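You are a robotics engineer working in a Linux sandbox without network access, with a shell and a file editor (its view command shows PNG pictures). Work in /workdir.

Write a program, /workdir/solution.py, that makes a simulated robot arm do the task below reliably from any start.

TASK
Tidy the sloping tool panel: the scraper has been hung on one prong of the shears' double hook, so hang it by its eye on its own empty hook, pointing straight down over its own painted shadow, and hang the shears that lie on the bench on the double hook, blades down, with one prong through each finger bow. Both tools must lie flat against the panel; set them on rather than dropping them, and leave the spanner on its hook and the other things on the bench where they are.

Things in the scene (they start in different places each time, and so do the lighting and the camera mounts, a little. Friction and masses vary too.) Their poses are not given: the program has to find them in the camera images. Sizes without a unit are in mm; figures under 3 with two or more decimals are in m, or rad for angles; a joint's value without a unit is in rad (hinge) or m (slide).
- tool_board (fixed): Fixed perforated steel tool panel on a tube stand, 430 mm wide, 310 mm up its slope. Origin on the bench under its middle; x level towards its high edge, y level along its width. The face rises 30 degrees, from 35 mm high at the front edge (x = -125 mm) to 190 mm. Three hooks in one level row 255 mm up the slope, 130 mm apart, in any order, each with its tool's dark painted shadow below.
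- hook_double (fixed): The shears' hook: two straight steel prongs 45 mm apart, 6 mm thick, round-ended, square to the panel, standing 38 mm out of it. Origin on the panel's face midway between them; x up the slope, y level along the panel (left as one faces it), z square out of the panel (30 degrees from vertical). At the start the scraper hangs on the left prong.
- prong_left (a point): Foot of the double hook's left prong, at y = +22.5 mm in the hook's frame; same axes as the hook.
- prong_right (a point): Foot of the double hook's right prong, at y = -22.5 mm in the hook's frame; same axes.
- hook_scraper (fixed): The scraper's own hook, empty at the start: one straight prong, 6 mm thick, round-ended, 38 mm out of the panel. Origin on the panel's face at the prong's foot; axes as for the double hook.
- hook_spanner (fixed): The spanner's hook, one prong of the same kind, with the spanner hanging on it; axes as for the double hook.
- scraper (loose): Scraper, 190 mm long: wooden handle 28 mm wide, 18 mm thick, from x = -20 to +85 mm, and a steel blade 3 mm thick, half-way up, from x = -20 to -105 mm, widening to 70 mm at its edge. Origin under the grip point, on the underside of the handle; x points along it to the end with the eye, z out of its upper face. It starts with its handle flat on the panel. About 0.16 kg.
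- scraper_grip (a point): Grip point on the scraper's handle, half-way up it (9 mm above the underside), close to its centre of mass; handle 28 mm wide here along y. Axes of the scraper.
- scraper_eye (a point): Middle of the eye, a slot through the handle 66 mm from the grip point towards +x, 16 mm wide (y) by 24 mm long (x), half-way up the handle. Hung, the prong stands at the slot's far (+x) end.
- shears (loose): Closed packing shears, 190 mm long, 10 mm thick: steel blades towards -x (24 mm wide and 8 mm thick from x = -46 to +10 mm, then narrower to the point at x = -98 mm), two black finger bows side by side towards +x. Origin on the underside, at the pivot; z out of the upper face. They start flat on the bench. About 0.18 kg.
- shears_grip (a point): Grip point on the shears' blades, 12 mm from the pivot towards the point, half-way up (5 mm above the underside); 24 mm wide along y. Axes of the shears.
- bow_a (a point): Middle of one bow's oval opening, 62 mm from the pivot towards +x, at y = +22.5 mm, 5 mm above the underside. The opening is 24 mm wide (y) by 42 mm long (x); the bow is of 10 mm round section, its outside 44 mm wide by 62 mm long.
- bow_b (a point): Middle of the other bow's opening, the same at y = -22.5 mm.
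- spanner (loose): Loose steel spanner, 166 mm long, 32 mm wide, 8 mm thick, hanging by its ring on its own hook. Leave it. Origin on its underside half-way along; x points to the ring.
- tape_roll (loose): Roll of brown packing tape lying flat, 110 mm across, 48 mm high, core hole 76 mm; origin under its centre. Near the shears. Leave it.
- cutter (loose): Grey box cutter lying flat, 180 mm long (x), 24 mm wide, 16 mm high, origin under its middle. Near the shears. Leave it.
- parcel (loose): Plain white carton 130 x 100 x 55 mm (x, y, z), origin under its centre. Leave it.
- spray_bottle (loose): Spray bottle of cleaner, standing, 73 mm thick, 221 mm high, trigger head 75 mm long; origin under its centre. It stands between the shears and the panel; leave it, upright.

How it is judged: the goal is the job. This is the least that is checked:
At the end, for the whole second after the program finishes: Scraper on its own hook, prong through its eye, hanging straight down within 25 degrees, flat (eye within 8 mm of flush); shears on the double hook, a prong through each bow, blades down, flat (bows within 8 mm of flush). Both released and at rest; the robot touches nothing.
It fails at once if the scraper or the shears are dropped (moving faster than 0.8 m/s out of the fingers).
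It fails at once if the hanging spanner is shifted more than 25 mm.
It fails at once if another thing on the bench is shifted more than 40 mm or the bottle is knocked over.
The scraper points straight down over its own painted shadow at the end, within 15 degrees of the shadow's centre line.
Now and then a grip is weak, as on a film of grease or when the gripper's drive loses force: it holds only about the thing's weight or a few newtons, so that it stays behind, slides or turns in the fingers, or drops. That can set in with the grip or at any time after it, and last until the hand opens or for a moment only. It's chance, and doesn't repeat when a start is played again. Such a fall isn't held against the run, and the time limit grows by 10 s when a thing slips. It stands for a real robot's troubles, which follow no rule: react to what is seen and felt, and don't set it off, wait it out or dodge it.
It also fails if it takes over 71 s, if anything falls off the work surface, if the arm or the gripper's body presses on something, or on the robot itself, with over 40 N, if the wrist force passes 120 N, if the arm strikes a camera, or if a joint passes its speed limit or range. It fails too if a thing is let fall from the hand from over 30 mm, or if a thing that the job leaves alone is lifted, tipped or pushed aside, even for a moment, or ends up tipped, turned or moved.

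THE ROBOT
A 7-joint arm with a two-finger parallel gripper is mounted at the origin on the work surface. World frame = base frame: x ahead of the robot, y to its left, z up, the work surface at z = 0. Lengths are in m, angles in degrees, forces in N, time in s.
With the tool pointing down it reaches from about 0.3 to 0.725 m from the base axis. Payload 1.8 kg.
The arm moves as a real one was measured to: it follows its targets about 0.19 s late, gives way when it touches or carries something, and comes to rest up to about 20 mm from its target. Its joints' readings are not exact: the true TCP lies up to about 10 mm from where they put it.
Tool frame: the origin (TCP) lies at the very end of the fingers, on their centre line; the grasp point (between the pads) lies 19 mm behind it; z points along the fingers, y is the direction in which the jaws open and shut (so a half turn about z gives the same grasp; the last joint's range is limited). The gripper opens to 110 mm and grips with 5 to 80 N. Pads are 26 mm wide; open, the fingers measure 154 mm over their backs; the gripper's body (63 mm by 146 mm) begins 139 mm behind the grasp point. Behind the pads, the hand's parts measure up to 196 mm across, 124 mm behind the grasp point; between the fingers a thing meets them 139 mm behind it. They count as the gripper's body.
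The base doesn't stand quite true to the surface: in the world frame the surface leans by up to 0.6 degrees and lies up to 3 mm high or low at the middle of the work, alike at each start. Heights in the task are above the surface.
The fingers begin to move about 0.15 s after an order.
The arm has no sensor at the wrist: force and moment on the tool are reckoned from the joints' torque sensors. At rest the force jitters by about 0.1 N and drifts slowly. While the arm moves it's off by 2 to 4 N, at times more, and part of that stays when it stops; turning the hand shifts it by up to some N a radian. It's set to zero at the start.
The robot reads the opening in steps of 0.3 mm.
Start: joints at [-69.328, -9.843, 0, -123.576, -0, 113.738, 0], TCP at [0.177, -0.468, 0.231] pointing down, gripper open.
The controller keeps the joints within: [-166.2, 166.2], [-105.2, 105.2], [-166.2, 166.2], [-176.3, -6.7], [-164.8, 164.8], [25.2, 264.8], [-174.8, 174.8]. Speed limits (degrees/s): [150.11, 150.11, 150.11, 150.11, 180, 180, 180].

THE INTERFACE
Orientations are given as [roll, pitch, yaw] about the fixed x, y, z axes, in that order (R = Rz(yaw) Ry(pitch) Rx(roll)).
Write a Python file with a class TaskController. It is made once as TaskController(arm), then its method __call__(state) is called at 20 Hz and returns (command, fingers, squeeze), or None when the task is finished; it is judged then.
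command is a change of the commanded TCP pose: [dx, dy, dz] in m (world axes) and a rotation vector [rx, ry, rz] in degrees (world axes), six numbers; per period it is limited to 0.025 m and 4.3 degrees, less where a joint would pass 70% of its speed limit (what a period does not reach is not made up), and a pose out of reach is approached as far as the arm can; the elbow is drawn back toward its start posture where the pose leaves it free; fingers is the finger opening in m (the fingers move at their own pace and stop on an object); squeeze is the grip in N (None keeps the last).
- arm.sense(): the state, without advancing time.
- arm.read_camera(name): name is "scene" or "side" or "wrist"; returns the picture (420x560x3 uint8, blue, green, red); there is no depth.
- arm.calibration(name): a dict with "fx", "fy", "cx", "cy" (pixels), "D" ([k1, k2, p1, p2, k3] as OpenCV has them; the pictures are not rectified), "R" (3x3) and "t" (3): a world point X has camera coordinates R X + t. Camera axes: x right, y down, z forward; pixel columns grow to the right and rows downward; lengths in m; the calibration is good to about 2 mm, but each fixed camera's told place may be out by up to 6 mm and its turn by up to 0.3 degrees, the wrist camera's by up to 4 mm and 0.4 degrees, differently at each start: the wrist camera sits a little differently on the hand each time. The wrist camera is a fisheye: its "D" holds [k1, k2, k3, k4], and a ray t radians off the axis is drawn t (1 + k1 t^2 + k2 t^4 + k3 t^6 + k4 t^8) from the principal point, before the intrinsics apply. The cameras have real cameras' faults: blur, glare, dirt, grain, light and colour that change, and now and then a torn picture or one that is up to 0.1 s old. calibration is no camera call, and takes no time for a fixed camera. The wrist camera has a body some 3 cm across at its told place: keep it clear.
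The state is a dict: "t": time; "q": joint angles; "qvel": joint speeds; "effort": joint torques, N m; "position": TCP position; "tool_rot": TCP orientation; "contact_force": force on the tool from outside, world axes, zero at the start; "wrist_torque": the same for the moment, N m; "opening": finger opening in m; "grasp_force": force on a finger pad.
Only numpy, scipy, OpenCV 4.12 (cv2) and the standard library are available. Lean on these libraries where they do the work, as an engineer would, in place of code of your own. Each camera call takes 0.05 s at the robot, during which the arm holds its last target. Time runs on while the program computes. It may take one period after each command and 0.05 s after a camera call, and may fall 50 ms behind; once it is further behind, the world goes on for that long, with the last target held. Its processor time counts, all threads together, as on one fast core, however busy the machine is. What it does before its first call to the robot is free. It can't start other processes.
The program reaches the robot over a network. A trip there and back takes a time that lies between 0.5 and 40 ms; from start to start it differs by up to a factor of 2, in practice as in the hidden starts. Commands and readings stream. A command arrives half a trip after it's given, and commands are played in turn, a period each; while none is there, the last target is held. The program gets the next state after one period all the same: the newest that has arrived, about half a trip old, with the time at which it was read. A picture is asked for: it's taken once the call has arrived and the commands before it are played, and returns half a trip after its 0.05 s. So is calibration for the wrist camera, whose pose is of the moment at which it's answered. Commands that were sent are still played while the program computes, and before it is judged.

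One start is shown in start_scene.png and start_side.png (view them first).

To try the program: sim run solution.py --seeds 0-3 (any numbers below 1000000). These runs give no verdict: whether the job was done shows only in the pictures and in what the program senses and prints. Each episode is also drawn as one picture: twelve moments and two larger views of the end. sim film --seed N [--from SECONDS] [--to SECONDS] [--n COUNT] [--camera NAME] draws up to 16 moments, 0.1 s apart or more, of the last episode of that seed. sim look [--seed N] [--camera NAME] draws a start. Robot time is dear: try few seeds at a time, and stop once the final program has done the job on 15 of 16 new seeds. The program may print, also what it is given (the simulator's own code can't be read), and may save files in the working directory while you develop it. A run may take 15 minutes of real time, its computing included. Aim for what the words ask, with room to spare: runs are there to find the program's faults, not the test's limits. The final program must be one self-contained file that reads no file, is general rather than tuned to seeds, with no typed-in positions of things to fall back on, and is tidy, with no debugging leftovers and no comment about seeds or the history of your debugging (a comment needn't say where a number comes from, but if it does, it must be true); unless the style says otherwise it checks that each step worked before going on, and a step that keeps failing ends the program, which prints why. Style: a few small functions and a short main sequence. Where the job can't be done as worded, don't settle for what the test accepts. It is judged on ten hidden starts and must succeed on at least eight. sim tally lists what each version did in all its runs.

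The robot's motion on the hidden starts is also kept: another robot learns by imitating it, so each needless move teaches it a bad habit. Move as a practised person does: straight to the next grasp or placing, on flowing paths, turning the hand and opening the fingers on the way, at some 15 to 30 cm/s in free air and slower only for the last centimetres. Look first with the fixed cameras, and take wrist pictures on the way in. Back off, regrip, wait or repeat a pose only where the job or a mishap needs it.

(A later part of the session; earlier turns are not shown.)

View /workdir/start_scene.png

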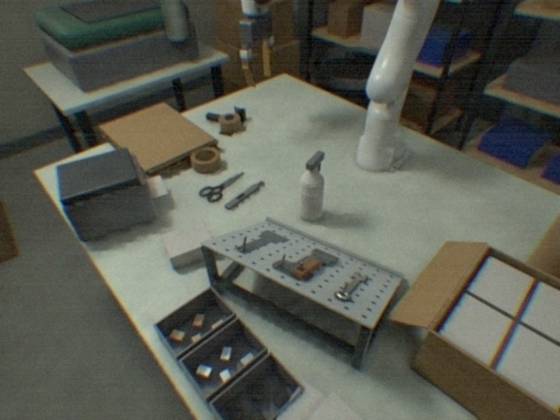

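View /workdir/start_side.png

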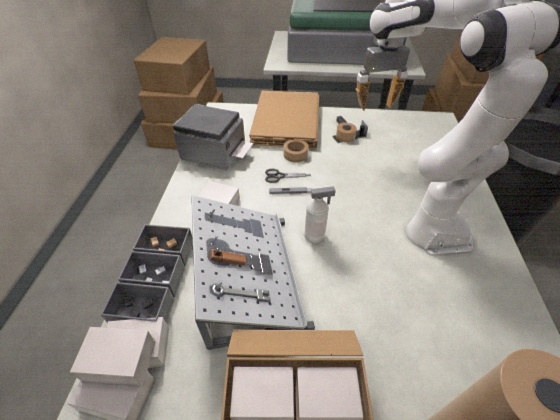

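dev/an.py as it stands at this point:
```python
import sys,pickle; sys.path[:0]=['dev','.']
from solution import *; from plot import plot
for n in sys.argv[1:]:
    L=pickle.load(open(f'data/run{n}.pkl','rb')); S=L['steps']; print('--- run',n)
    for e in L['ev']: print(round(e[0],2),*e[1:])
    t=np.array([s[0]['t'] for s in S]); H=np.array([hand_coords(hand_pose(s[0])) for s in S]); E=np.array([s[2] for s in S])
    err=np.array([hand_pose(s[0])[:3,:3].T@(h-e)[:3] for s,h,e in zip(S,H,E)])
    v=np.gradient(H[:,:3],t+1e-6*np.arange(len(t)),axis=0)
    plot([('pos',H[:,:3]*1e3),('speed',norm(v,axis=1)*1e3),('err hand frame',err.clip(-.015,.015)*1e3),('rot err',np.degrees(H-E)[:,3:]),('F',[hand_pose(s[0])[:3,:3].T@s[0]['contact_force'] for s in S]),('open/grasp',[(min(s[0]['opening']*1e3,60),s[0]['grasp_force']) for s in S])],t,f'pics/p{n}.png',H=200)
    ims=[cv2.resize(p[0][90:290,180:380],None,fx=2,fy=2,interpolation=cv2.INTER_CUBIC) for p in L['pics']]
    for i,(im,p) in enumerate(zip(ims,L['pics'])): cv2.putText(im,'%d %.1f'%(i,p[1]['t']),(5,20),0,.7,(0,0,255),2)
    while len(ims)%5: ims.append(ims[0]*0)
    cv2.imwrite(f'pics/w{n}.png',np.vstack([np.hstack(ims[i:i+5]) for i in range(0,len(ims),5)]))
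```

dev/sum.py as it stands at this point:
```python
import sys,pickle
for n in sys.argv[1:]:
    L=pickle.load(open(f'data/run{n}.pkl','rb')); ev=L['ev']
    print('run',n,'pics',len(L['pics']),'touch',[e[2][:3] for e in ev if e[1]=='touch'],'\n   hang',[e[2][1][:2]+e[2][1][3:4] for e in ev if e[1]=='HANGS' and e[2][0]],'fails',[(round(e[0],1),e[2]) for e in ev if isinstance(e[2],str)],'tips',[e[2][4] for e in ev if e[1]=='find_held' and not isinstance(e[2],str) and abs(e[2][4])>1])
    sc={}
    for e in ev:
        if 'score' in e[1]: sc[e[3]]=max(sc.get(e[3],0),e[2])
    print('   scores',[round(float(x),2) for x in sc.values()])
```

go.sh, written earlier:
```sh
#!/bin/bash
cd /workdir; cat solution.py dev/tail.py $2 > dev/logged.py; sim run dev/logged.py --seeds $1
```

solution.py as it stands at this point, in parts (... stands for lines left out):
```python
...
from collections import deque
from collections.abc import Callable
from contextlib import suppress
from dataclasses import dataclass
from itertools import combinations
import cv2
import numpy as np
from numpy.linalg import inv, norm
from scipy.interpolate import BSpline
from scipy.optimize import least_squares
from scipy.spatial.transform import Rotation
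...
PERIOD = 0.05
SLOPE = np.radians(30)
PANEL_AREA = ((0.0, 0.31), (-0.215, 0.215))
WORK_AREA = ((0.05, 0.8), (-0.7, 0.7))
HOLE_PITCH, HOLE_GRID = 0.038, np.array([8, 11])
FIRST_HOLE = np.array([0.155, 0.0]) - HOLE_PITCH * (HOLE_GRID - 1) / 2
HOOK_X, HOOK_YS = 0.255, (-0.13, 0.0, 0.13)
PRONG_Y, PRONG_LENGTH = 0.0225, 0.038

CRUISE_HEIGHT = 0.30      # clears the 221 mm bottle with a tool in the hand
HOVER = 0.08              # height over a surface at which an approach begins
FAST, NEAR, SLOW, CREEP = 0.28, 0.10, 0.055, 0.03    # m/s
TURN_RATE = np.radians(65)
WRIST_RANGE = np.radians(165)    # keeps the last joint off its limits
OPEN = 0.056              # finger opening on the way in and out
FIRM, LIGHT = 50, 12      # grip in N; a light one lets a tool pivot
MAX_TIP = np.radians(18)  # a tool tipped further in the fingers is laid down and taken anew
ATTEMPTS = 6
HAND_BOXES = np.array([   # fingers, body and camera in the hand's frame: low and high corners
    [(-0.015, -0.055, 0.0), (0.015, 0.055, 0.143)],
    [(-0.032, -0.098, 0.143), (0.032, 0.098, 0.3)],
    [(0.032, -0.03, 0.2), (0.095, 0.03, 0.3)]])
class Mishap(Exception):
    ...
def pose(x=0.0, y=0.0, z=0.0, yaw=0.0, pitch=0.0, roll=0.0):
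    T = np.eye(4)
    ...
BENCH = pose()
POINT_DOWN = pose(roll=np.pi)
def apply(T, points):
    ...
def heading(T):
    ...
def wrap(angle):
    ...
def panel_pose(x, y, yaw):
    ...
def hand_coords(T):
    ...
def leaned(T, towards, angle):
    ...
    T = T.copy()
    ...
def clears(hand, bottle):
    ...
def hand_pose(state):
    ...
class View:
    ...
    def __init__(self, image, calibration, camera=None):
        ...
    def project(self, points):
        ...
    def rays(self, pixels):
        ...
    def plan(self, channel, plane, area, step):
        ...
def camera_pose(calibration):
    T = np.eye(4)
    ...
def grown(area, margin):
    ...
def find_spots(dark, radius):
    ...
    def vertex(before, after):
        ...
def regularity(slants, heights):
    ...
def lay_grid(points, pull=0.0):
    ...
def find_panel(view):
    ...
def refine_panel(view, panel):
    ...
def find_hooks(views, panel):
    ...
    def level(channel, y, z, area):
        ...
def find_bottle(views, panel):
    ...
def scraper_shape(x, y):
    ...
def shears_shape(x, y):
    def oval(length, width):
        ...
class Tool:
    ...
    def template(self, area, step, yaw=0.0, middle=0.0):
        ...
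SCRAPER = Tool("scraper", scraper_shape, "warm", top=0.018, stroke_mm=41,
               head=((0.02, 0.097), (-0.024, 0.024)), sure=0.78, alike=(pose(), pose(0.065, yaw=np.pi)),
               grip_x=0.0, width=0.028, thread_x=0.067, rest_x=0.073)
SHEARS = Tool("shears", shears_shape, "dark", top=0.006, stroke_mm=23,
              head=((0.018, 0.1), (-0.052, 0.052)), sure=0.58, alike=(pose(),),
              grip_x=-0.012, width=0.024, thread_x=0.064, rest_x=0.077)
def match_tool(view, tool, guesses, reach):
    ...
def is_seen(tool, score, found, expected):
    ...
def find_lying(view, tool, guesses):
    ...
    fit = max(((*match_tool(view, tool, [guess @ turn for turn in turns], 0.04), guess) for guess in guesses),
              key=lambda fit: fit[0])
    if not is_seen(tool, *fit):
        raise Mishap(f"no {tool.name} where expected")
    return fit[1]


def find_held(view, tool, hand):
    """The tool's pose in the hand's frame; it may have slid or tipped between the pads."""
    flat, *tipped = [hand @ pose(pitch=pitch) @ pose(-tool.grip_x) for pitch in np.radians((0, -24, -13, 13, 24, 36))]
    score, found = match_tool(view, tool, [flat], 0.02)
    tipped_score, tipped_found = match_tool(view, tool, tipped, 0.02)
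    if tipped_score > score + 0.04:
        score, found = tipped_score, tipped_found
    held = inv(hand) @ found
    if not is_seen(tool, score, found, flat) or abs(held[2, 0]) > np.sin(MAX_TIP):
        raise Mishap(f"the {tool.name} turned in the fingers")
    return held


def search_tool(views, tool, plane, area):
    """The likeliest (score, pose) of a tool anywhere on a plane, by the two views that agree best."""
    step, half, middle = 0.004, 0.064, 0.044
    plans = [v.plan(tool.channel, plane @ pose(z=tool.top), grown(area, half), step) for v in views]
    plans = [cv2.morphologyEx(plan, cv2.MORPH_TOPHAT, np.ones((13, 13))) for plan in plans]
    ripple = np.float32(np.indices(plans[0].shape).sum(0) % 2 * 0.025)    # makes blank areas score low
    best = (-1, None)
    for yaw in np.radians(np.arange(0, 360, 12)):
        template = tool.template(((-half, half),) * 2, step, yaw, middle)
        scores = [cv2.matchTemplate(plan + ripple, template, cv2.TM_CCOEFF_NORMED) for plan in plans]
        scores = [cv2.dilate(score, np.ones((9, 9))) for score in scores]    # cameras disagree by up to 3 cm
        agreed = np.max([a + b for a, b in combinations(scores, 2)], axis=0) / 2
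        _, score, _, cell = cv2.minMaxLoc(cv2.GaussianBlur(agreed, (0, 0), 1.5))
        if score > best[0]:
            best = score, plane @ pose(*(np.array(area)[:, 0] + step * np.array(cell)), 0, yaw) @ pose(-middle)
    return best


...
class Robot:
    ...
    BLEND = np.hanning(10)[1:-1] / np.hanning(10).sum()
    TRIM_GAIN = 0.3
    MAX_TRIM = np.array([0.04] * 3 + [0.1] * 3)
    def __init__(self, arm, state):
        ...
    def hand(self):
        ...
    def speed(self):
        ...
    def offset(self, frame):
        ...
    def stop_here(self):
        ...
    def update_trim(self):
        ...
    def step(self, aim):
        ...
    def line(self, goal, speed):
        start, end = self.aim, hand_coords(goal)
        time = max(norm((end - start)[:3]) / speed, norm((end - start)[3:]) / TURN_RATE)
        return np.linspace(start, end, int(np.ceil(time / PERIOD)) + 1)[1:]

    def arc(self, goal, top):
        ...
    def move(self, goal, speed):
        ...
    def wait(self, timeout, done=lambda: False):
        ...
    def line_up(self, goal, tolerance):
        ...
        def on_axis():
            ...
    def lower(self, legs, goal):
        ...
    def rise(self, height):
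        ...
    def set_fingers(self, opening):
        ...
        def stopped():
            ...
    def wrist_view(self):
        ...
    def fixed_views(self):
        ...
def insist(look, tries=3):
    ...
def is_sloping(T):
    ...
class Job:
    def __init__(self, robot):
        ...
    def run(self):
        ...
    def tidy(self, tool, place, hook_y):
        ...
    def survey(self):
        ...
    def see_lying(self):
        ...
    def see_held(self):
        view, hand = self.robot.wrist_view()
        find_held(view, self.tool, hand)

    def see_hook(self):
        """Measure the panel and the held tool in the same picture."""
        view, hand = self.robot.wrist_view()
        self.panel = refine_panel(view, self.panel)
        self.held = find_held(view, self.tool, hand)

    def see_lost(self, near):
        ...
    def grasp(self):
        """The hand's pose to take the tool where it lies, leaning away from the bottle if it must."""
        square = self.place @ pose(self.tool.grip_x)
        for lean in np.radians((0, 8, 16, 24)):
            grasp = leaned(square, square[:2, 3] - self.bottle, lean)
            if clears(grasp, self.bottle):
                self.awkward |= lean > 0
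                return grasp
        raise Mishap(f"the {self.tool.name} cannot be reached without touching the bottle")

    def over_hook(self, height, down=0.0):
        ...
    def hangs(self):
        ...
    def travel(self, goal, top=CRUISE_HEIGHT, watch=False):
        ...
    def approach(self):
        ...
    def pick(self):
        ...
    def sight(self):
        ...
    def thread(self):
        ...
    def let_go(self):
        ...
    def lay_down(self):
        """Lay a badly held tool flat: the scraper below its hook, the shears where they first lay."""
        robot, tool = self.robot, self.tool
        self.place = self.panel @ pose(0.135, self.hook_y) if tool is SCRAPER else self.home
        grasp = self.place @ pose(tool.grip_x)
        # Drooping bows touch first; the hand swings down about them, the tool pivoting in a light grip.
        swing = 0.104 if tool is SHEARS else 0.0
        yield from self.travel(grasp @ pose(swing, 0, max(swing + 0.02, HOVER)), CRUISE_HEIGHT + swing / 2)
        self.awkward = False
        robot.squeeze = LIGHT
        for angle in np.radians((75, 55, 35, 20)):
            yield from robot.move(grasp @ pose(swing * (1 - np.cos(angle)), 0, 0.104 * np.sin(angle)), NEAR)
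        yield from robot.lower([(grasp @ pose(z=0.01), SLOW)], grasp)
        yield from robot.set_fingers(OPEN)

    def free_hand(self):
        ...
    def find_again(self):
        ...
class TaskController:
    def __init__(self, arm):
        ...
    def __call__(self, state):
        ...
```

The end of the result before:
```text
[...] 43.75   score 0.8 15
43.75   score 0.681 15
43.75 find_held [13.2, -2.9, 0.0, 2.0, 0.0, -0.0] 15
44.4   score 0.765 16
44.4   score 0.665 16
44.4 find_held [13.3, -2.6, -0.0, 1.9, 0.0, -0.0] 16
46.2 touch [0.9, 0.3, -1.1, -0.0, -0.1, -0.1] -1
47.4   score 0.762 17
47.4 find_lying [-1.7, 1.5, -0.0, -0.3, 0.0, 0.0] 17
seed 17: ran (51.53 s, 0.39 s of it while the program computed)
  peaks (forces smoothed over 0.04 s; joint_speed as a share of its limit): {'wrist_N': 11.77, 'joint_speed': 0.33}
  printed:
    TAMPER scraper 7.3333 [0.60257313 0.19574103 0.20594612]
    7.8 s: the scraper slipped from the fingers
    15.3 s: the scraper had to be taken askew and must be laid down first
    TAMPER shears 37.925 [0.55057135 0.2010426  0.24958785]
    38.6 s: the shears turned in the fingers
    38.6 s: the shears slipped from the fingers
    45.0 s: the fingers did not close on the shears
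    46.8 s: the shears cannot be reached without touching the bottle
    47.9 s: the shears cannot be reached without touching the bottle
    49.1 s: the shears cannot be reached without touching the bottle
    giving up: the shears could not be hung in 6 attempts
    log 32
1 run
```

```bash
cd /workdir; python3 dev/an.py 31 | grep -e held -e score| head -32;  python3 dev/an.py 32 | tail -32
```

View /workdir/pics/w31.png

View /workdir/pics/w32.png

```text
4.53   score 0.982 0
8.94   score 0.967 1
8.94   score 0.965 1
8.94 find_held [-4.3, -3.7, 0.0, 0.3, 0.0, -0.0] 1
9.79   score 0.975 2
9.79   score 0.978 2
9.79 find_held [-4.2, -3.5, -0.0, 0.2, 0.0, 0.0] 2
12.54   score 0.978 3
15.99   score 0.961 4
19.34   score 0.822 5
19.34   score 0.908 5
19.34 find_held [13.4, -3.8, -3.1, -0.7, 13.0, -0.1] 5
22.14   score 0.831 6
22.14   score 0.897 6
22.14 find_held [13.3, -3.0, -3.1, -0.6, 13.0, -0.1] 6
23.44   score 0.735 7
23.44   score 0.789 7
23.44 find_held [13.7, -3.4, -3.2, -0.3, 13.0, -0.1] 7
24.79   score 0.754 8
24.79   score 0.753 8
24.79 find_held [12.0, -2.5, 0.0, -0.9, 0.0, -0.0] 8
26.19   score 0.643 9
26.19   score 0.685 9
26.19 find_held [13.0, -4.1, -3.0, 0.3, 13.0, 0.1] 9
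27.69   score 0.763 10
27.69   score 0.754 10
27.69 find_held [12.0, -2.8, 0.0, -0.6, 0.0, -0.0] 10
36.2   score 0.941 11
36.8   score 0.942 12
39.65   score 0.904 13
39.65   score 0.749 13
39.65 find_held [13.4, -3.8, 0.0, 2.2, 0.0, 0.0] 13
31.82 HANGS (False, [-382.9, -454.4, 22.8, -33.3, 26.7, -15.4]) -1
34.02 touch [1.7, -0.8, -0.1, 0.2, -0.0, 0.1] -1
35.23   score 0.795 11
35.23   score 0.733 11
35.23 find_held [7.6, 0.2, 0.0, 0.5, 0.0, 0.0] 11
37.23   score 0.811 12
37.23   score 0.762 12
37.23 find_held [7.2, -0.4, 0.0, 0.9, 0.0, 0.0] 12
38.48 refine_panel [2.4, 2.0, 3.0, -0.1, -0.1, 0.6] 13
38.48   score 0.143 13
38.48   score 0.365 13
38.48 find_held FAIL the shears turned in the fingers 13
38.53 refine_panel [0.2, 0.5, -0.5, 0.0, 0.2, -0.1] 14
38.53   score 0.169 14
38.53   score 0.393 14
38.53 find_held FAIL the shears turned in the fingers 14
38.58 refine_panel [-0.1, 0.0, 0.2, 0.0, -0.1, 0.1] 15
38.58   score 0.167 15
38.58   score 0.325 15
38.58 find_held FAIL the shears turned in the fingers 15
40.33 search_tool (0.54, [606.1, 244.7, 120.7, 22.9, -30.6, -0.4]) 16
40.33 search_tool (0.73, [378.9, 125.0, 0.0, 36.0, 0.0, 0.0]) 16
42.83   score 0.877 17
42.83 find_lying [9.8, 4.1, 0.0, -7.0, 0.0, 0.0] 17
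42.83 HANGS (False, [-307.4, 1.7, -17.1, 7.2, 30.3, 4.0]) -1
44.42 touch [1.6, -0.4, 7.2, -0.1, -0.0, -0.1] -1
46.88 search_tool (0.57, [606.1, 244.7, 120.7, 22.9, -30.6, -0.4]) 18
46.88 search_tool (0.85, [387.7, 112.1, 0.0, 36.0, 0.0, 0.0]) 18
47.92   score 0.892 19
47.92 find_lying [8.6, -1.1, 0.0, 2.4, 0.0, 0.0] 19
49.12   score 0.89 20
49.12 find_lying [-0.1, 0.1, 0.0, -0.0, 0.0, 0.0] 20
```

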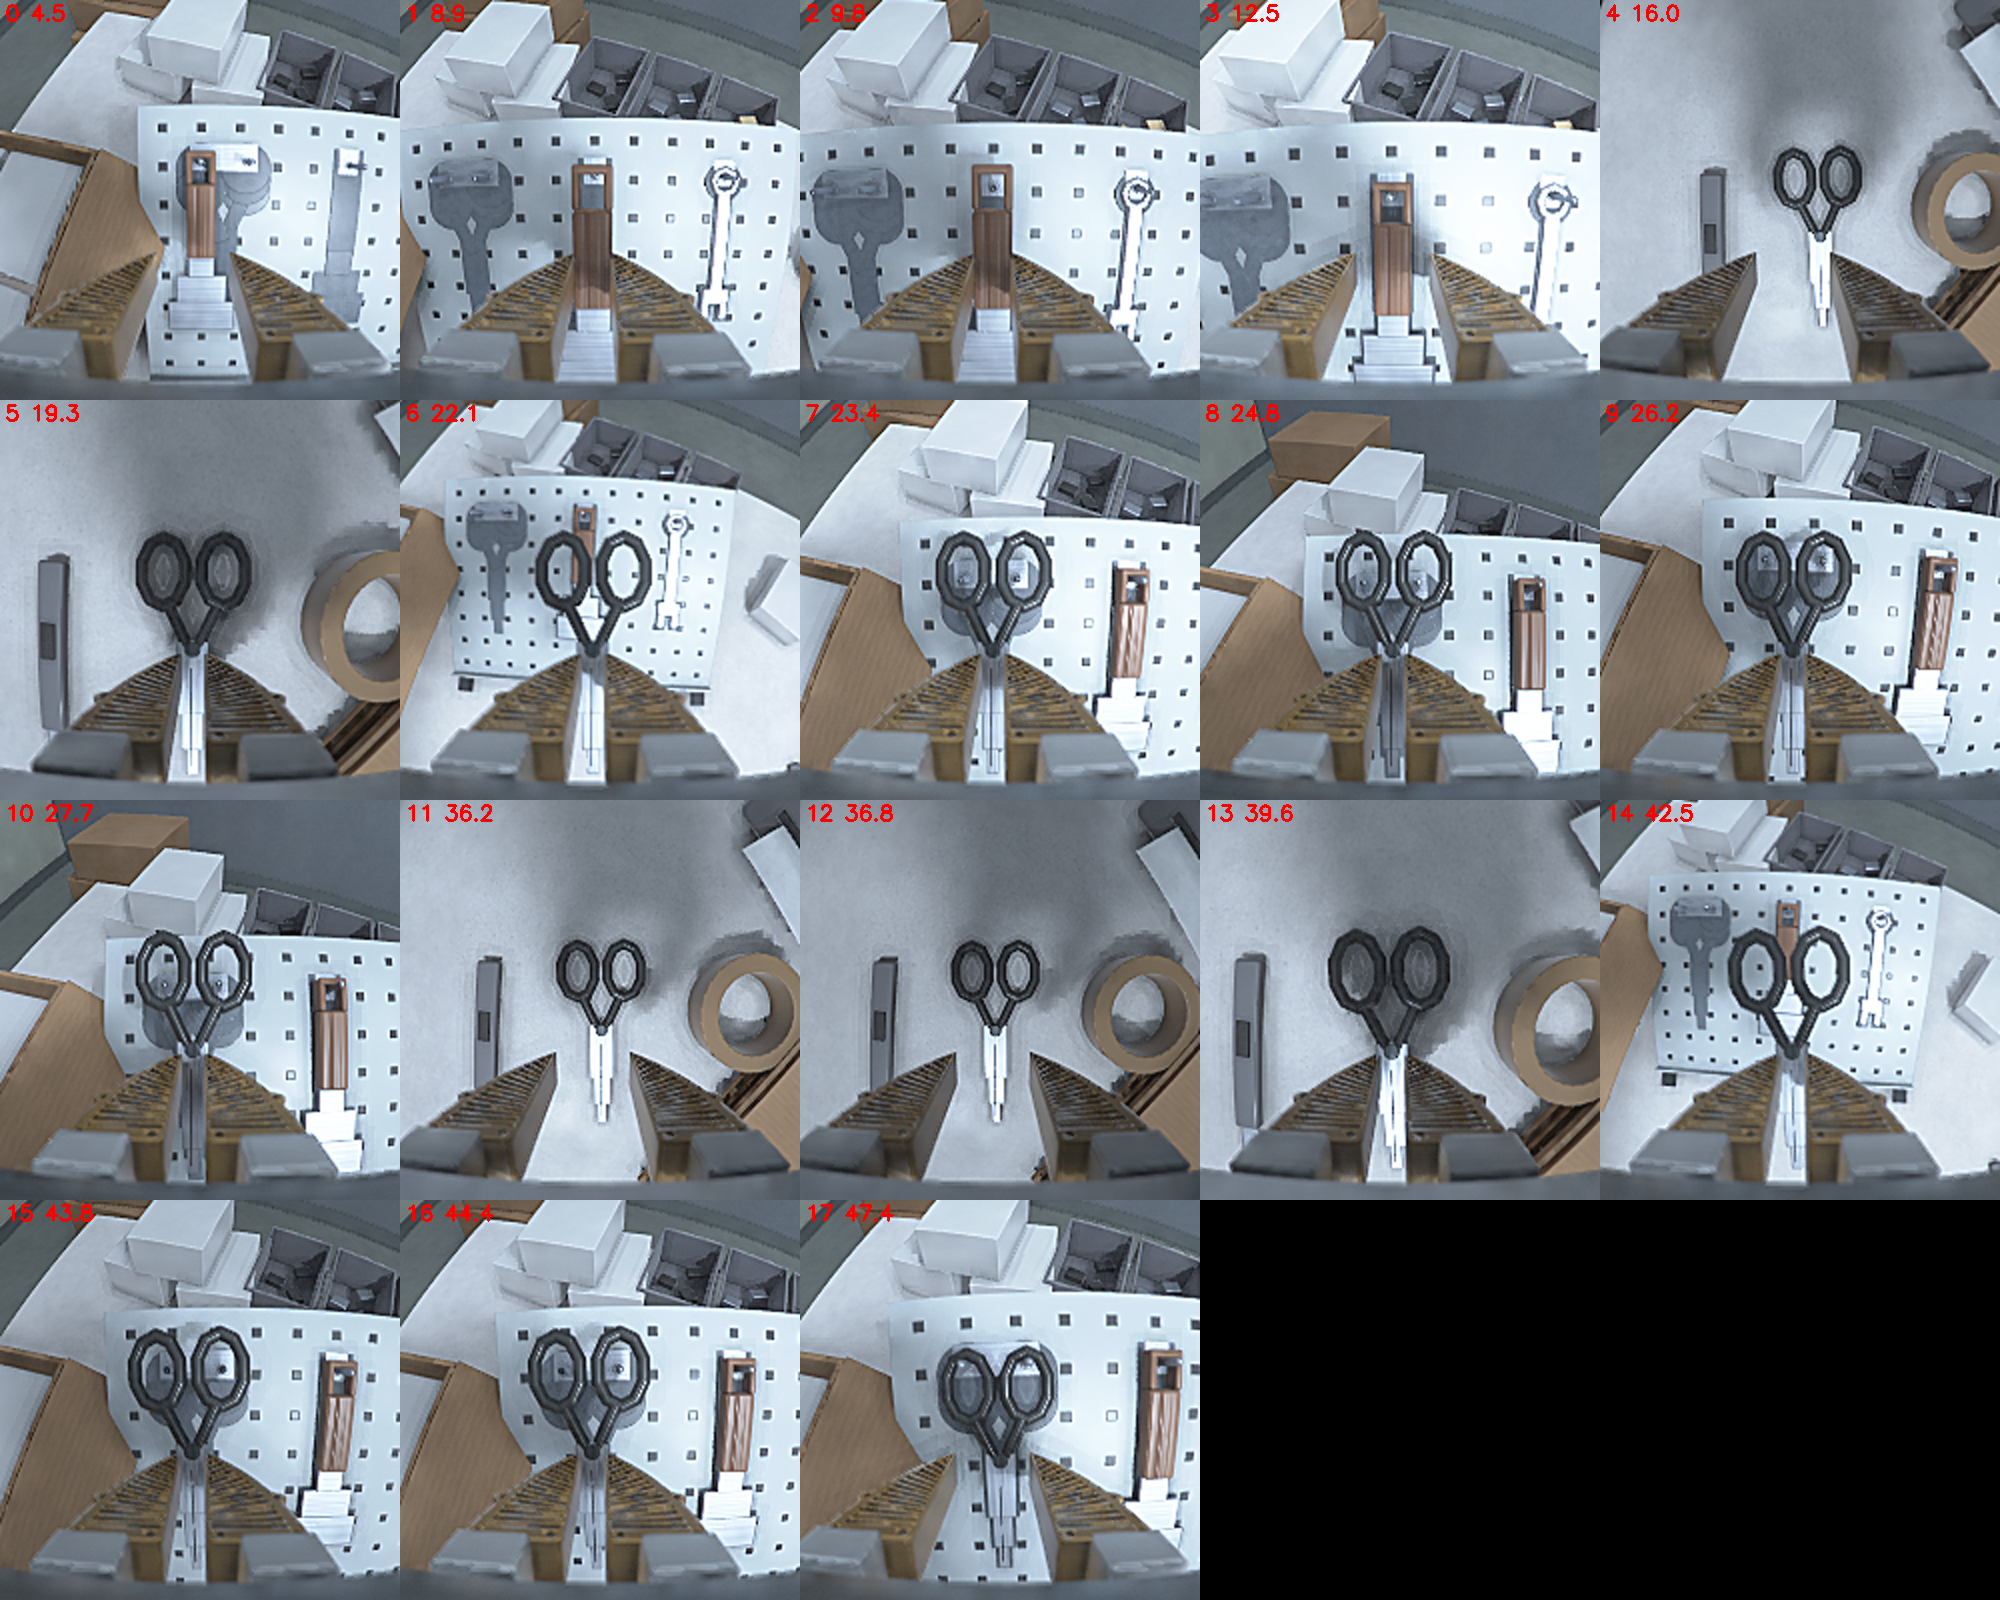

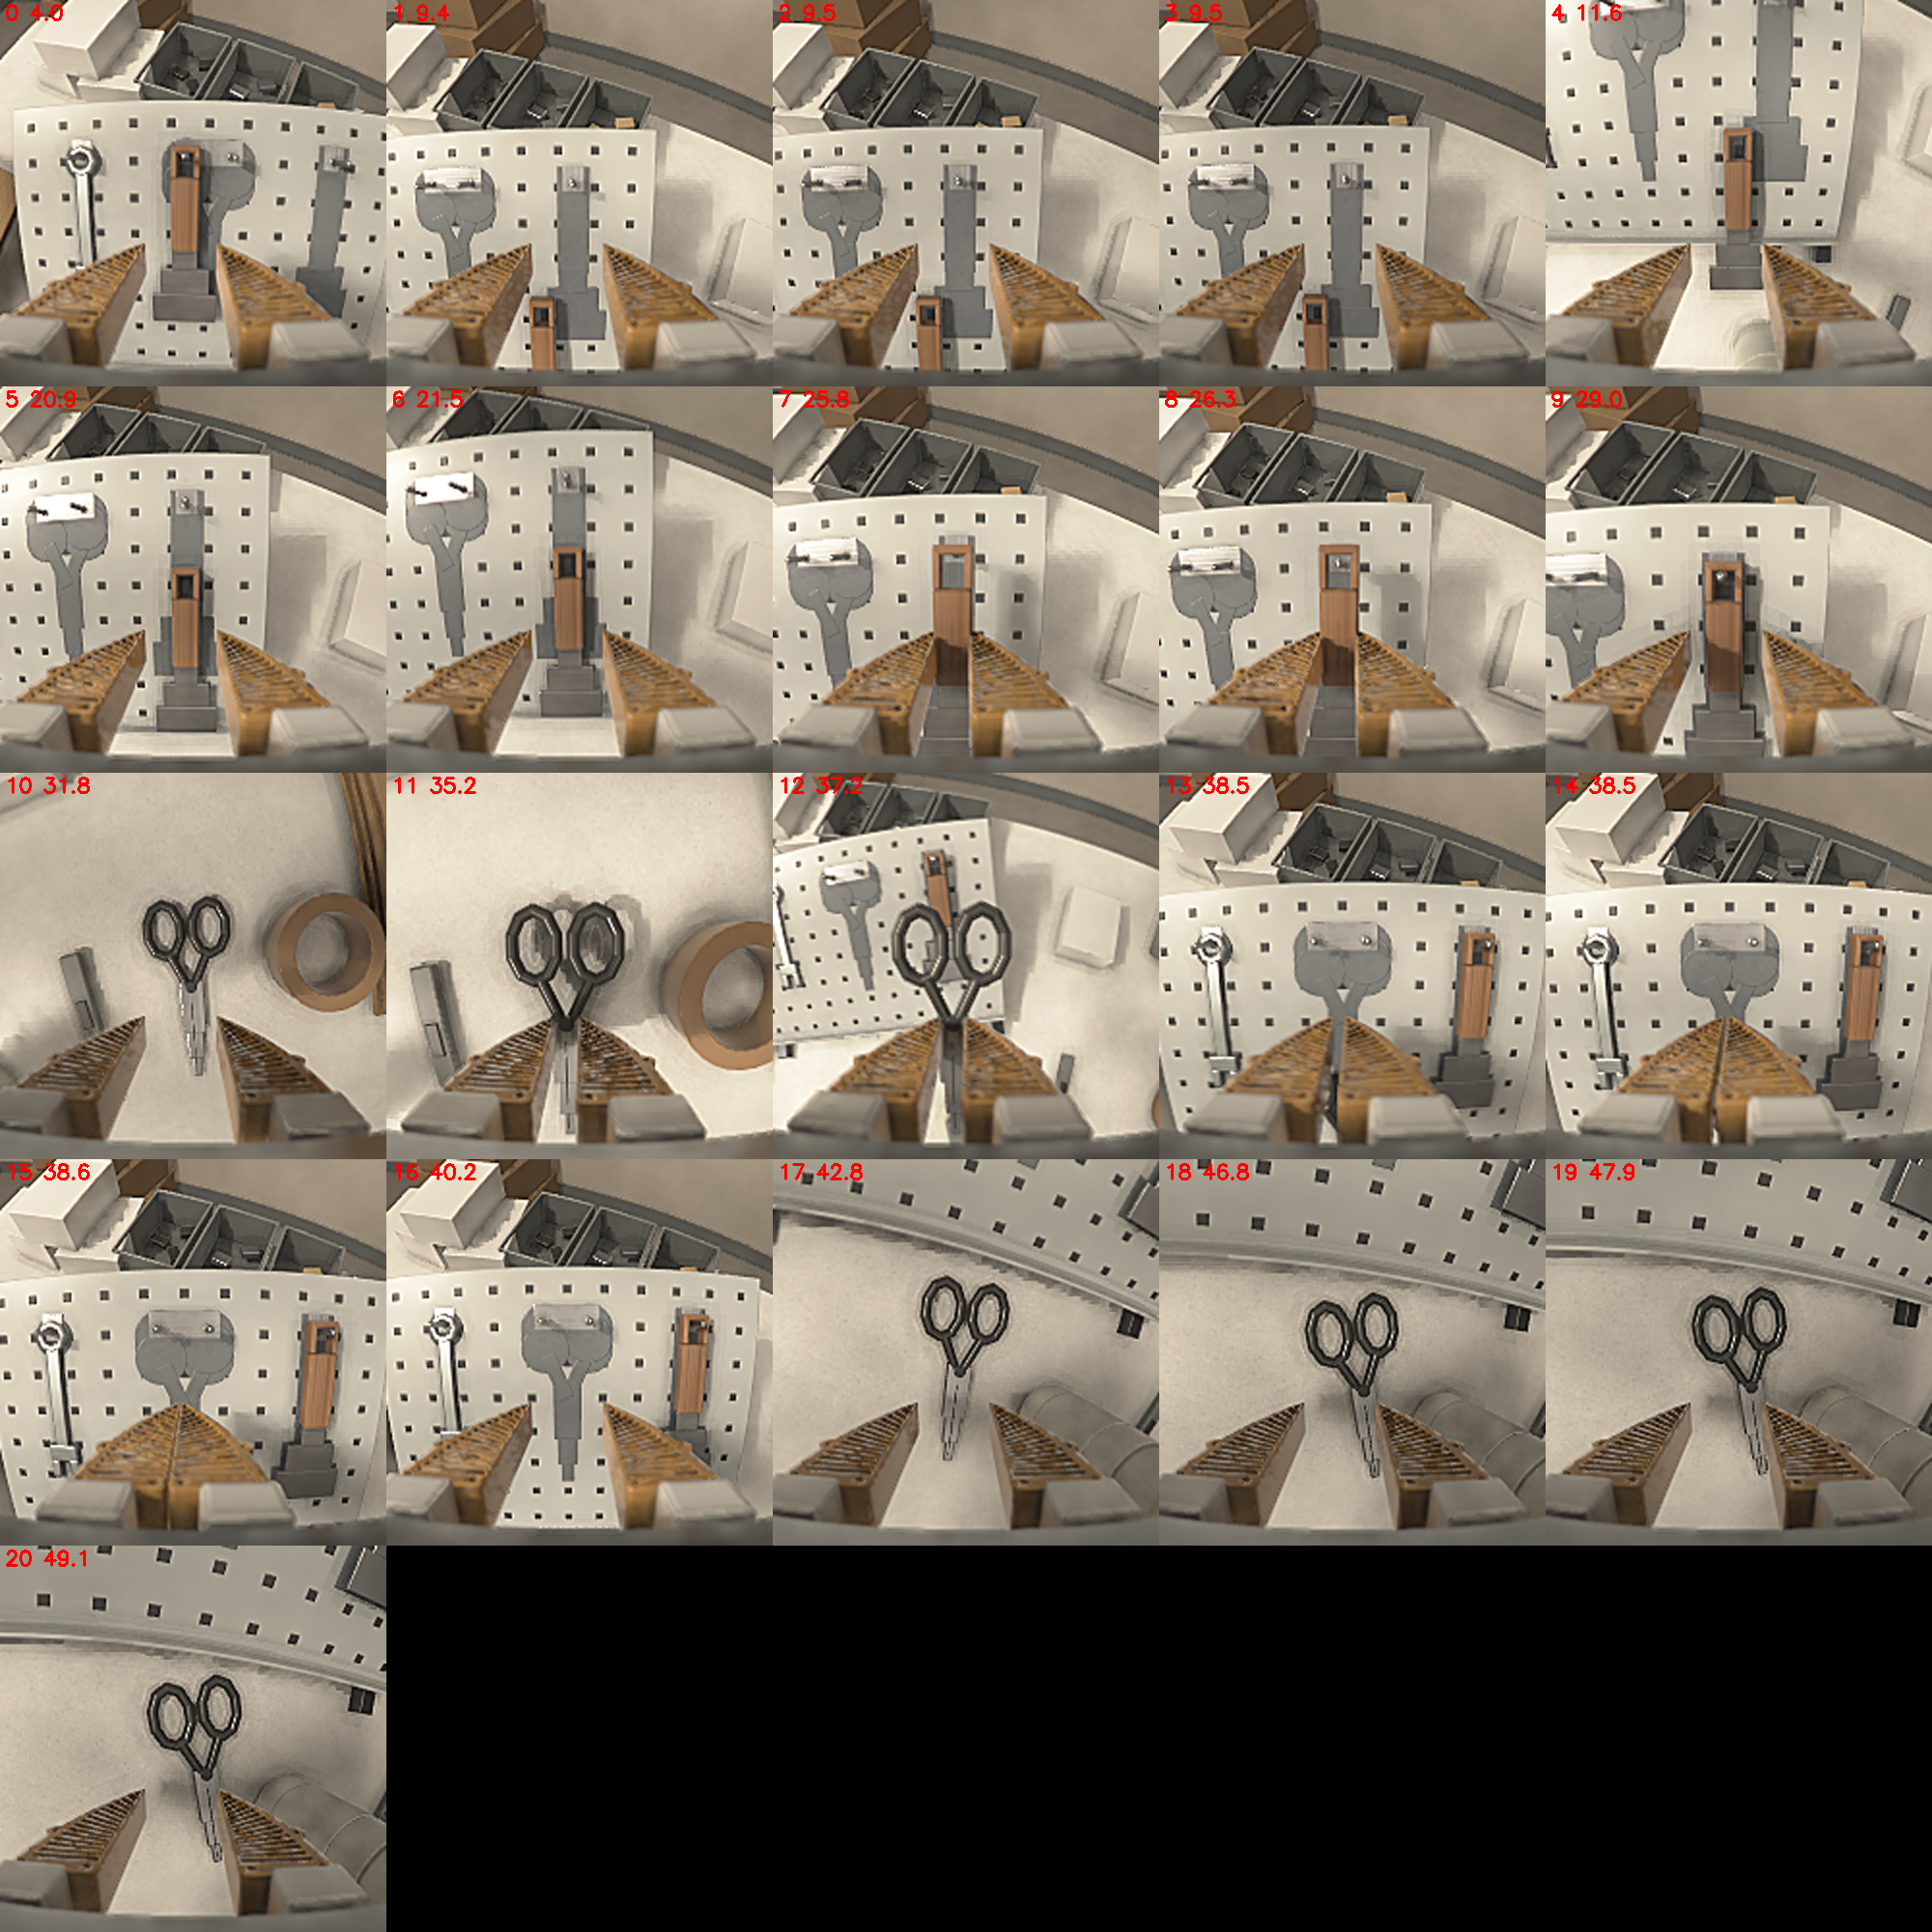

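```bash
cd /workdir; cat > dev/t13.py <<'E'
import sys,pickle; sys.path.insert(0,'.')
from solution import *
np.set_printoptions(precision=1,suppress=True,linewidth=200)
S=pickle.load(open('data/run31.pkl','rb'))['steps']
for a,b in((17.7,19.4),(38.1,39.6)):
  H0=None
  for s in S:
    if a<s[0]['t']<b:
        H=hand_pose(s[0]); H0=H if H0 is None else H0; D=inv(H0)@H
        print(round(s[0]['t'],2),D[:3,3]*1e3,np.degrees(hand_coords(H)[3:]),H[:3,:3].T@s[0]['contact_force'],round(s[0]['opening']*1e3,1),round(s[0]['grasp_force']))
  print()
for n in range(2,33):
    L=pickle.load(open(f'data/run{n}.pkl','rb')); o=[]
    for p in L['pics']:
        H=hand_pose(p[1])
        if .015<p[1]['opening']<.0235 and H[2,3]>.25:
            v=View(p[0],L['wrist'],H@L['mount']); A=np.arange(-6,17,2); sc=[match_tool(v,SHEARS,[H@pose(pitch=np.radians(a))@pose(.012)],.02)[0] for a in A]
            o.append((int(A[np.argmax(sc)]),round(p[1]['opening']*1e3)))
    print(n,o,end='; ')
E
python3 dev/t13.py
```

```text
17.74 [-0.  0.  0.] [39.8 -0.2  0.3] [-0.  -2.4  0.5] 56.1 0
17.79 [-0.1 -0.2 -2.1] [39.9 -0.1  0.2] [-1.5 -3.  -0.2] 56.1 0
17.84 [-0.1 -0.3 -4. ] [40.  -0.1  0.2] [-0.1 -3.2 -0.1] 56.1 0
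17.89 [-0.2 -0.5 -5.6] [40.  -0.1  0.2] [ 0.1 -3.7  0.5] 56.1 0
17.94 [-0.3 -0.7 -7.1] [40.1 -0.1  0.2] [-0.5 -3.8  0.1] 56.1 0
17.99 [-0.5 -1.  -8.4] [40.1 -0.   0.2] [-0.9 -3.2  1. ] 56.1 0
18.04 [-0.6 -1.2 -9.7] [40.1 -0.   0.1] [-0.7 -3.1  1.4] 56.1 0
18.09 [ -0.6  -1.5 -10.8] [40.  -0.   0.1] [-0.8 -1.7  3.1] 56.1 2
18.14 [ -0.5  -1.6 -11.3] [40.  -0.   0.1] [-1.5 -1.9  5.7] 56.1 3
18.19 [ -0.5  -1.6 -11.3] [39.9 -0.   0.1] [-1.  -1.5  6.4] 56.1 3
18.24 [ -0.4  -1.6 -11.5] [39.8 -0.   0. ] [-1.4 -1.7  6.9] 56.1 3
18.29 [ -0.4  -1.6 -11.6] [39.8 -0.   0. ] [-1.8 -1.6  8. ] 56.1 3
18.34 [ -0.5  -1.7 -11.4] [39.9  0.   0. ] [-1.3 -1.3  6.5] 56.1 3
18.39 [ -0.3  -2.9 -10.9] [40.  -0.  -0.2] [-0.5 -4.2  2.8] 47.1 1
18.44 [ -0.4  -4.1 -10.6] [40.1 -0.  -0.3] [-0.8 -3.2  1.9] 30.1 1
18.49 [ -0.5  -4.6 -10.6] [40.1 -0.1 -0.4] [-0.3 -3.2  1.9] 18.0 50
18.54 [ -0.5  -4.6 -10.7] [40.1 -0.1 -0.4] [-0.5 -2.5  3.6] 17.6 50
18.59 [ -0.5  -4.6 -10.8] [40.1 -0.1 -0.4] [-0.3 -2.2  4.6] 17.6 50
18.64 [ -0.4  -4.6 -10.8] [40.1 -0.1 -0.4] [-0.7 -1.8  5. ] 17.6 50
18.69 [ -0.4  -4.6 -10.8] [40.1 -0.1 -0.4] [-0.8 -1.9  4.6] 17.6 50
18.74 [ -0.4  -4.6 -10.8] [40.1 -0.1 -0.4] [-0.6 -2.2  4.6] 17.6 50
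18.79 [ -0.4  -4.6 -10.8] [40.1 -0.1 -0.4] [-0.8 -2.4  4.2] 17.6 50
18.84 [ -0.4  -4.6 -10.7] [40.1 -0.1 -0.4] [-0.4 -2.5  3.6] 17.6 50
18.89 [ -0.4  -4.6 -10.7] [40.  -0.1 -0.4] [-0.4 -2.6  2.4] 17.6 50
18.94 [ -0.4  -4.6 -10.6] [40.  -0.1 -0.4] [-0.2 -2.8  1.5] 17.6 50
18.99 [ -0.3  -4.7 -10.3] [40.  -0.  -0.4] [-0.2 -2.6  0.5] 17.6 50
19.04 [ -0.3  -4.8 -10. ] [40.  -0.  -0.4] [-0.3 -2.8 -1. ] 17.6 50
19.09 [-0.3 -4.3 -9.3] [40.   0.  -0.4] [ 0.  -3.7 -2.9] 17.6 50
19.14 [-0.4 -3.4 -7.8] [40.   0.1 -0.2] [ 0.3 -3.5 -2.1] 18.0 37
19.19 [-0.4 -2.4 -4.8] [40.   0.1 -0.1] [ 0.  -3.7 -4. ] 21.1 17
19.24 [-0.2 -1.8  0. ] [40.   0.1  0.1] [-0.8 -3.9 -3.5] 21.1 16
19.34 [ 0.5 -1.6 16.4] [40.   0.1  0.3] [-0.8 -3.6 -3.2] 16.6 50
19.39 [ 1.  -2.  27.7] [40.   0.   0.3] [-0.4 -2.9 -2.3] 16.6 50

38.15 [0. 0. 0.] [40.7  0.   0. ] [-0.  -3.   0.6] 56.1 0
38.2 [-0.   0.3 -1.4] [40.8  0.   0. ] [-0.6 -3.   0.5] 56.1 0
38.25 [-0.   0.6 -2.7] [40.8  0.  -0. ] [-1.2 -3.2  0.1] 56.1 0
38.3 [-0.1  0.8 -4. ] [40.8  0.  -0. ] [-0.6 -3.3  0.5] 56.1 0
38.35 [-0.1  1.  -5.3] [40.8  0.  -0. ] [-0.4 -2.1  0.7] 56.1 0
38.4 [-0.1  1.2 -6.7] [40.8  0.  -0. ] [-0.1 -2.3  2.1] 56.1 1
38.45 [-0.   0.9 -7.5] [40.8 -0.  -0.1] [-0.1 -1.2  5.1] 56.1 3
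38.5 [-0.   0.9 -7.5] [40.8 -0.  -0.1] [-0.  -0.8  6. ] 56.1 2
38.55 [-0.   0.9 -7.6] [40.8 -0.  -0.1] [-0.  -0.8  5.7] 56.1 3
38.6 [-0.   0.9 -7.6] [40.8 -0.  -0.1] [ 0.1 -0.8  5.7] 56.1 3
38.65 [-0.   0.8 -7.3] [40.9 -0.  -0.1] [-0.1 -1.4  4.7] 56.1 2
38.7 [ 0.1 -0.2 -6.8] [40.9 -0.  -0.3] [ 0.1 -3.8  1.6] 47.1 1
38.75 [ 0.1 -0.9 -6.7] [40.9 -0.1 -0.4] [ 0.1 -5.2  0.6] 30.1 1
38.8 [ 0.  -1.2 -6.6] [40.9 -0.1 -0.4] [ 0.1 -3.6  0.1] 18.0 50
38.85 [ 0.  -1.2 -6.6] [40.9 -0.1 -0.4] [ 0.2 -3.1 -0.1] 17.6 50
38.9 [ 0.  -1.2 -6.6] [40.9 -0.1 -0.4] [ 0.5 -3.2  0.2] 17.6 50
38.95 [ 0.  -1.2 -6.6] [40.9 -0.1 -0.4] [ 0.4 -3.1  0.4] 17.6 50
39.0 [ 0.  -1.2 -6.6] [40.9 -0.1 -0.4] [ 0.1 -3.2  0.3] 17.6 50
39.05 [ 0.  -1.2 -6.6] [40.9 -0.1 -0.4] [-0.  -3.1  0.3] 17.6 50
39.1 [ 0.  -1.2 -6.6] [41.  -0.1 -0.4] [-0.2 -3.2  0.4] 17.6 50
39.15 [ 0.  -1.1 -6.6] [41.  -0.1 -0.4] [ 0.  -3.2  0.4] 17.6 50
39.2 [ 0.  -1.1 -6.6] [41.  -0.1 -0.4] [-0.  -3.2  0.5] 17.6 50
39.25 [ 0.1 -1.2 -6.6] [41.  -0.1 -0.4] [-0.1 -3.4 -0.2] 17.6 50
39.3 [ 0.1 -1.3 -6.3] [41.  -0.1 -0.5] [-0.4 -2.9 -1.4] 17.6 50
39.35 [ 0.3 -1.4 -5.8] [41.  -0.1 -0.5] [-0.  -2.8 -2.4] 17.6 50
39.4 [ 0.5 -1.2 -4.8] [41.  -0.1 -0.5] [-1.5 -3.6 -3. ] 17.6 50
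39.45 [ 0.7 -0.7 -2.7] [41.1 -0.1 -0.4] [-0.9 -3.4 -3. ] 17.6 50
39.5 [0.8 0.  0.8] [41.1 -0.1 -0.3] [-0.9 -2.4 -2.6] 17.6 50
39.55 [0.9 0.6 6. ] [41.1 -0.1 -0.1] [ 0.2 -2.6 -3.7] 17.6 50

2 [(2, 21)]; 3 [(2, 21)]; 4 [(4, 21)]; 5 [(2, 21)]; 6 [(0, 21)]; 7 [(0, 21)]; 8 [(0, 21)]; 9 [(2, 21)]; 10 [(2, 21)]; 11 [(2, 21)]; 12 [(4, 21)]; 13 [(0, 18), (0, 18)]; 14 [(0, 21)]; 15 []; 16 [(0, 21)]; 17 [(0, 18)]; 18 []; 19 [(-2, 21)]; 20 [(0, 21)]; 21 [(-2, 21)]; 22 [(-2, 18)]; 23 [(-2, 17)]; 24 [(2, 21)]; 25 [(2, 21)]; 26 [(0, 21)]; 27 [(6, 18)]; 28 []; 29 [(14, 18)]; 30 [(0, 18)]; 31 [(10, 17), (2, 18)]; 32 [(-2, 18)];
```

```bash
cd /workdir; python3 - <<'E'
s=open('solution.py').read()
def rep(a,b):
    global s
    assert s.count(a)==1,(a,s.count(a)); s=s.replace(a,b)
a=s.index("def find_held"); b=s.index("def search_tool")
s=s[:a]+'''def find_held(view, tool, hand, held):
    """The tool's pose in the hand's frame. It was `held`, but may have slid or tipped between the pads."""
    score, found = match_tool(view, tool, [hand @ held], 0.02)
    tips = [hand @ pose(pitch=pitch) @ pose(-tool.grip_x) for pitch in np.radians((-24, -13, 0, 8, 14, 24, 36))]
    tipped_score, tipped = match_tool(view, tool, tips, 0.02)
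    if tipped_score > score + 0.05:
        score, found = tipped_score, tipped
    if not is_seen(tool, score, found, hand @ held) or abs(found[:3, 0] @ hand[:3, 2]) > np.sin(MAX_TIP):
        raise Mishap(f"the {tool.name} turned in the fingers")
    return inv(hand) @ found


'''+s[b:]
rep("        find_held(view, self.tool, hand)\n","        self.held = find_held(view, self.tool, hand, self.held)\n")
rep("self.held = find_held(view, self.tool, hand)\n","self.held = find_held(view, self.tool, hand, self.held)\n")
rep("time = max(norm((end - start)[:3]) / speed, norm((end - start)[3:]) / TURN_RATE)","time = max(norm((end - start)[:3]) / speed, norm((end - start)[3:] / (TURN_RATE, TILT_RATE, TILT_RATE)))")
rep("TURN_RATE = np.radians(65)","TURN_RATE, TILT_RATE = np.radians((65, 25))")
rep('''        square = self.place @ pose(self.tool.grip_x)
        for lean in np.radians((0, 8, 16, 24)):
            grasp = leaned(square, square[:2, 3] - self.bottle, lean)
            if clears(grasp, self.bottle):
                self.awkward |= lean > 0
''','''        for lean in np.radians((0, 10, -10, 20, -20, 30, -30)):
            grasp = self.place @ pose(self.tool.grip_x, pitch=lean)
            if clears(grasp, self.bottle):
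                self.awkward |= lean != 0
''')
rep('''        if tool is SCRAPER else self.home''','''XX''') if False else None
open('solution.py','w').write(s)
E
dev/go.sh 109 | grep -v drawn; dev/go.sh 17 dev/tam_drop.py | grep -v drawn;  dev/go.sh 22 dev/tamC.py | grep -v drawn | cut -c1-150;  python3 dev/sum.py 33 34 35; awk 'length>120' solution.py
```

```text
seed 109: ran (28.92 s, 0.16 s of it while the program computed)
  peaks (forces smoothed over 0.04 s; joint_speed as a share of its limit): {'wrist_N': 12.2, 'joint_speed': 0.49}
  printed:
    done: both tools were seen hanging on their hooks
    log 33
1 run
seed 17: ran (65.38 s, 0.49 s of it while the program computed)
  peaks (forces smoothed over 0.04 s; joint_speed as a share of its limit): {'wrist_N': 12.56, 'joint_speed': 0.4}
  printed:
    TAMPER scraper 7.5333 [0.60501926 0.185502   0.20520225]
    8.0 s: the scraper slipped from the fingers
    15.5 s: the scraper had to be taken askew and must be laid down first
    TAMPER shears 37.9167 [0.55069333 0.20109894 0.24957907]
    38.4 s: the shears slipped from the fingers
    45.3 s: the shears had to be taken askew and must be laid down first
    done: both tools were seen hanging on their hooks
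    log 34
1 run
seed 22: ran (32.42 s, 0.29 s of it while the program computed)
  peaks (forces smoothed over 0.04 s; joint_speed as a share of its limit): {'wrist_N': 12.44, 'joint_speed': 0.67}
  printed:
    7.5 s: the scraper slipped from the fingers
    23.66 22.76 50.0; 23.71 22.82 50.0; 23.76 22.88 50.0; 23.81 22.94 50.0; 23.86 23.0 15.3; 23.91 23.06 7.3; 23.96 23.12 5.5; 24.01 23.18 4.7; 24.06 
    log 35
1 run
run 33 pics 10 touch [[0.3, 0.6, -1.8], [0.3, 0.5, -0.6], [0.6, -2.9, 0.6], [1.6, 0.8, -0.6]] 
   hang [[-1.6, -0.8, -0.8], [-1.6, 1.3, -0.2]] fails [] tips []
   scores [0.98, 0.97, 0.98, 0.99, 0.96, 0.91, 0.88, 0.81, 0.76, 0.75]
run 34 pics 22 touch [[0.7, 0.2, -3.6], [1.1, 0.6, -16.5], [1.7, 0.0, -2.5], [0.9, -0.0, -4.2], [0.8, 0.9, -3.0], [1.7, -0.8, -0.1], [-1.6, 2.3, -0.4], [-0.6, 0.6, 1.5], [0.2, -0.7, -0.2], [3.0, 0.3, -3.0]] 
   hang [[-1.4, -0.9, 0.5], [-3.9, -3.0, 1.0]] fails [(9.6, 'FAIL no scraper where expected'), (9.6, 'FAIL no scraper where expected')] tips []
   scores [0.99, 0.45, 0.39, 0.99, 0.99, 0.99, 0.98, 0.99, 0.99, 0.87, 0.78, 0.82, 0.88, 0.88, 0.85, 0.81, 0.83, 0.8, 0.79, 0.82]
run 35 pics 12 touch [[0.3, 0.5, -0.0], [1.0, -1.1, -0.2], [0.5, -0.8, 0.8], [1.6, 0.5, -0.3], [5.0, 1.1, 2.9]] 
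   hang [[-1.6, -2.6, 0.5], [-4.9, 0.7, 1.0]] fails [] tips [14.0, 14.0, 14.0]
   scores [0.99, 0.99, 0.99, 0.99, 0.99, 0.98, 0.84, 0.81, 0.89, 0.76, 0.78, 0.72]
```

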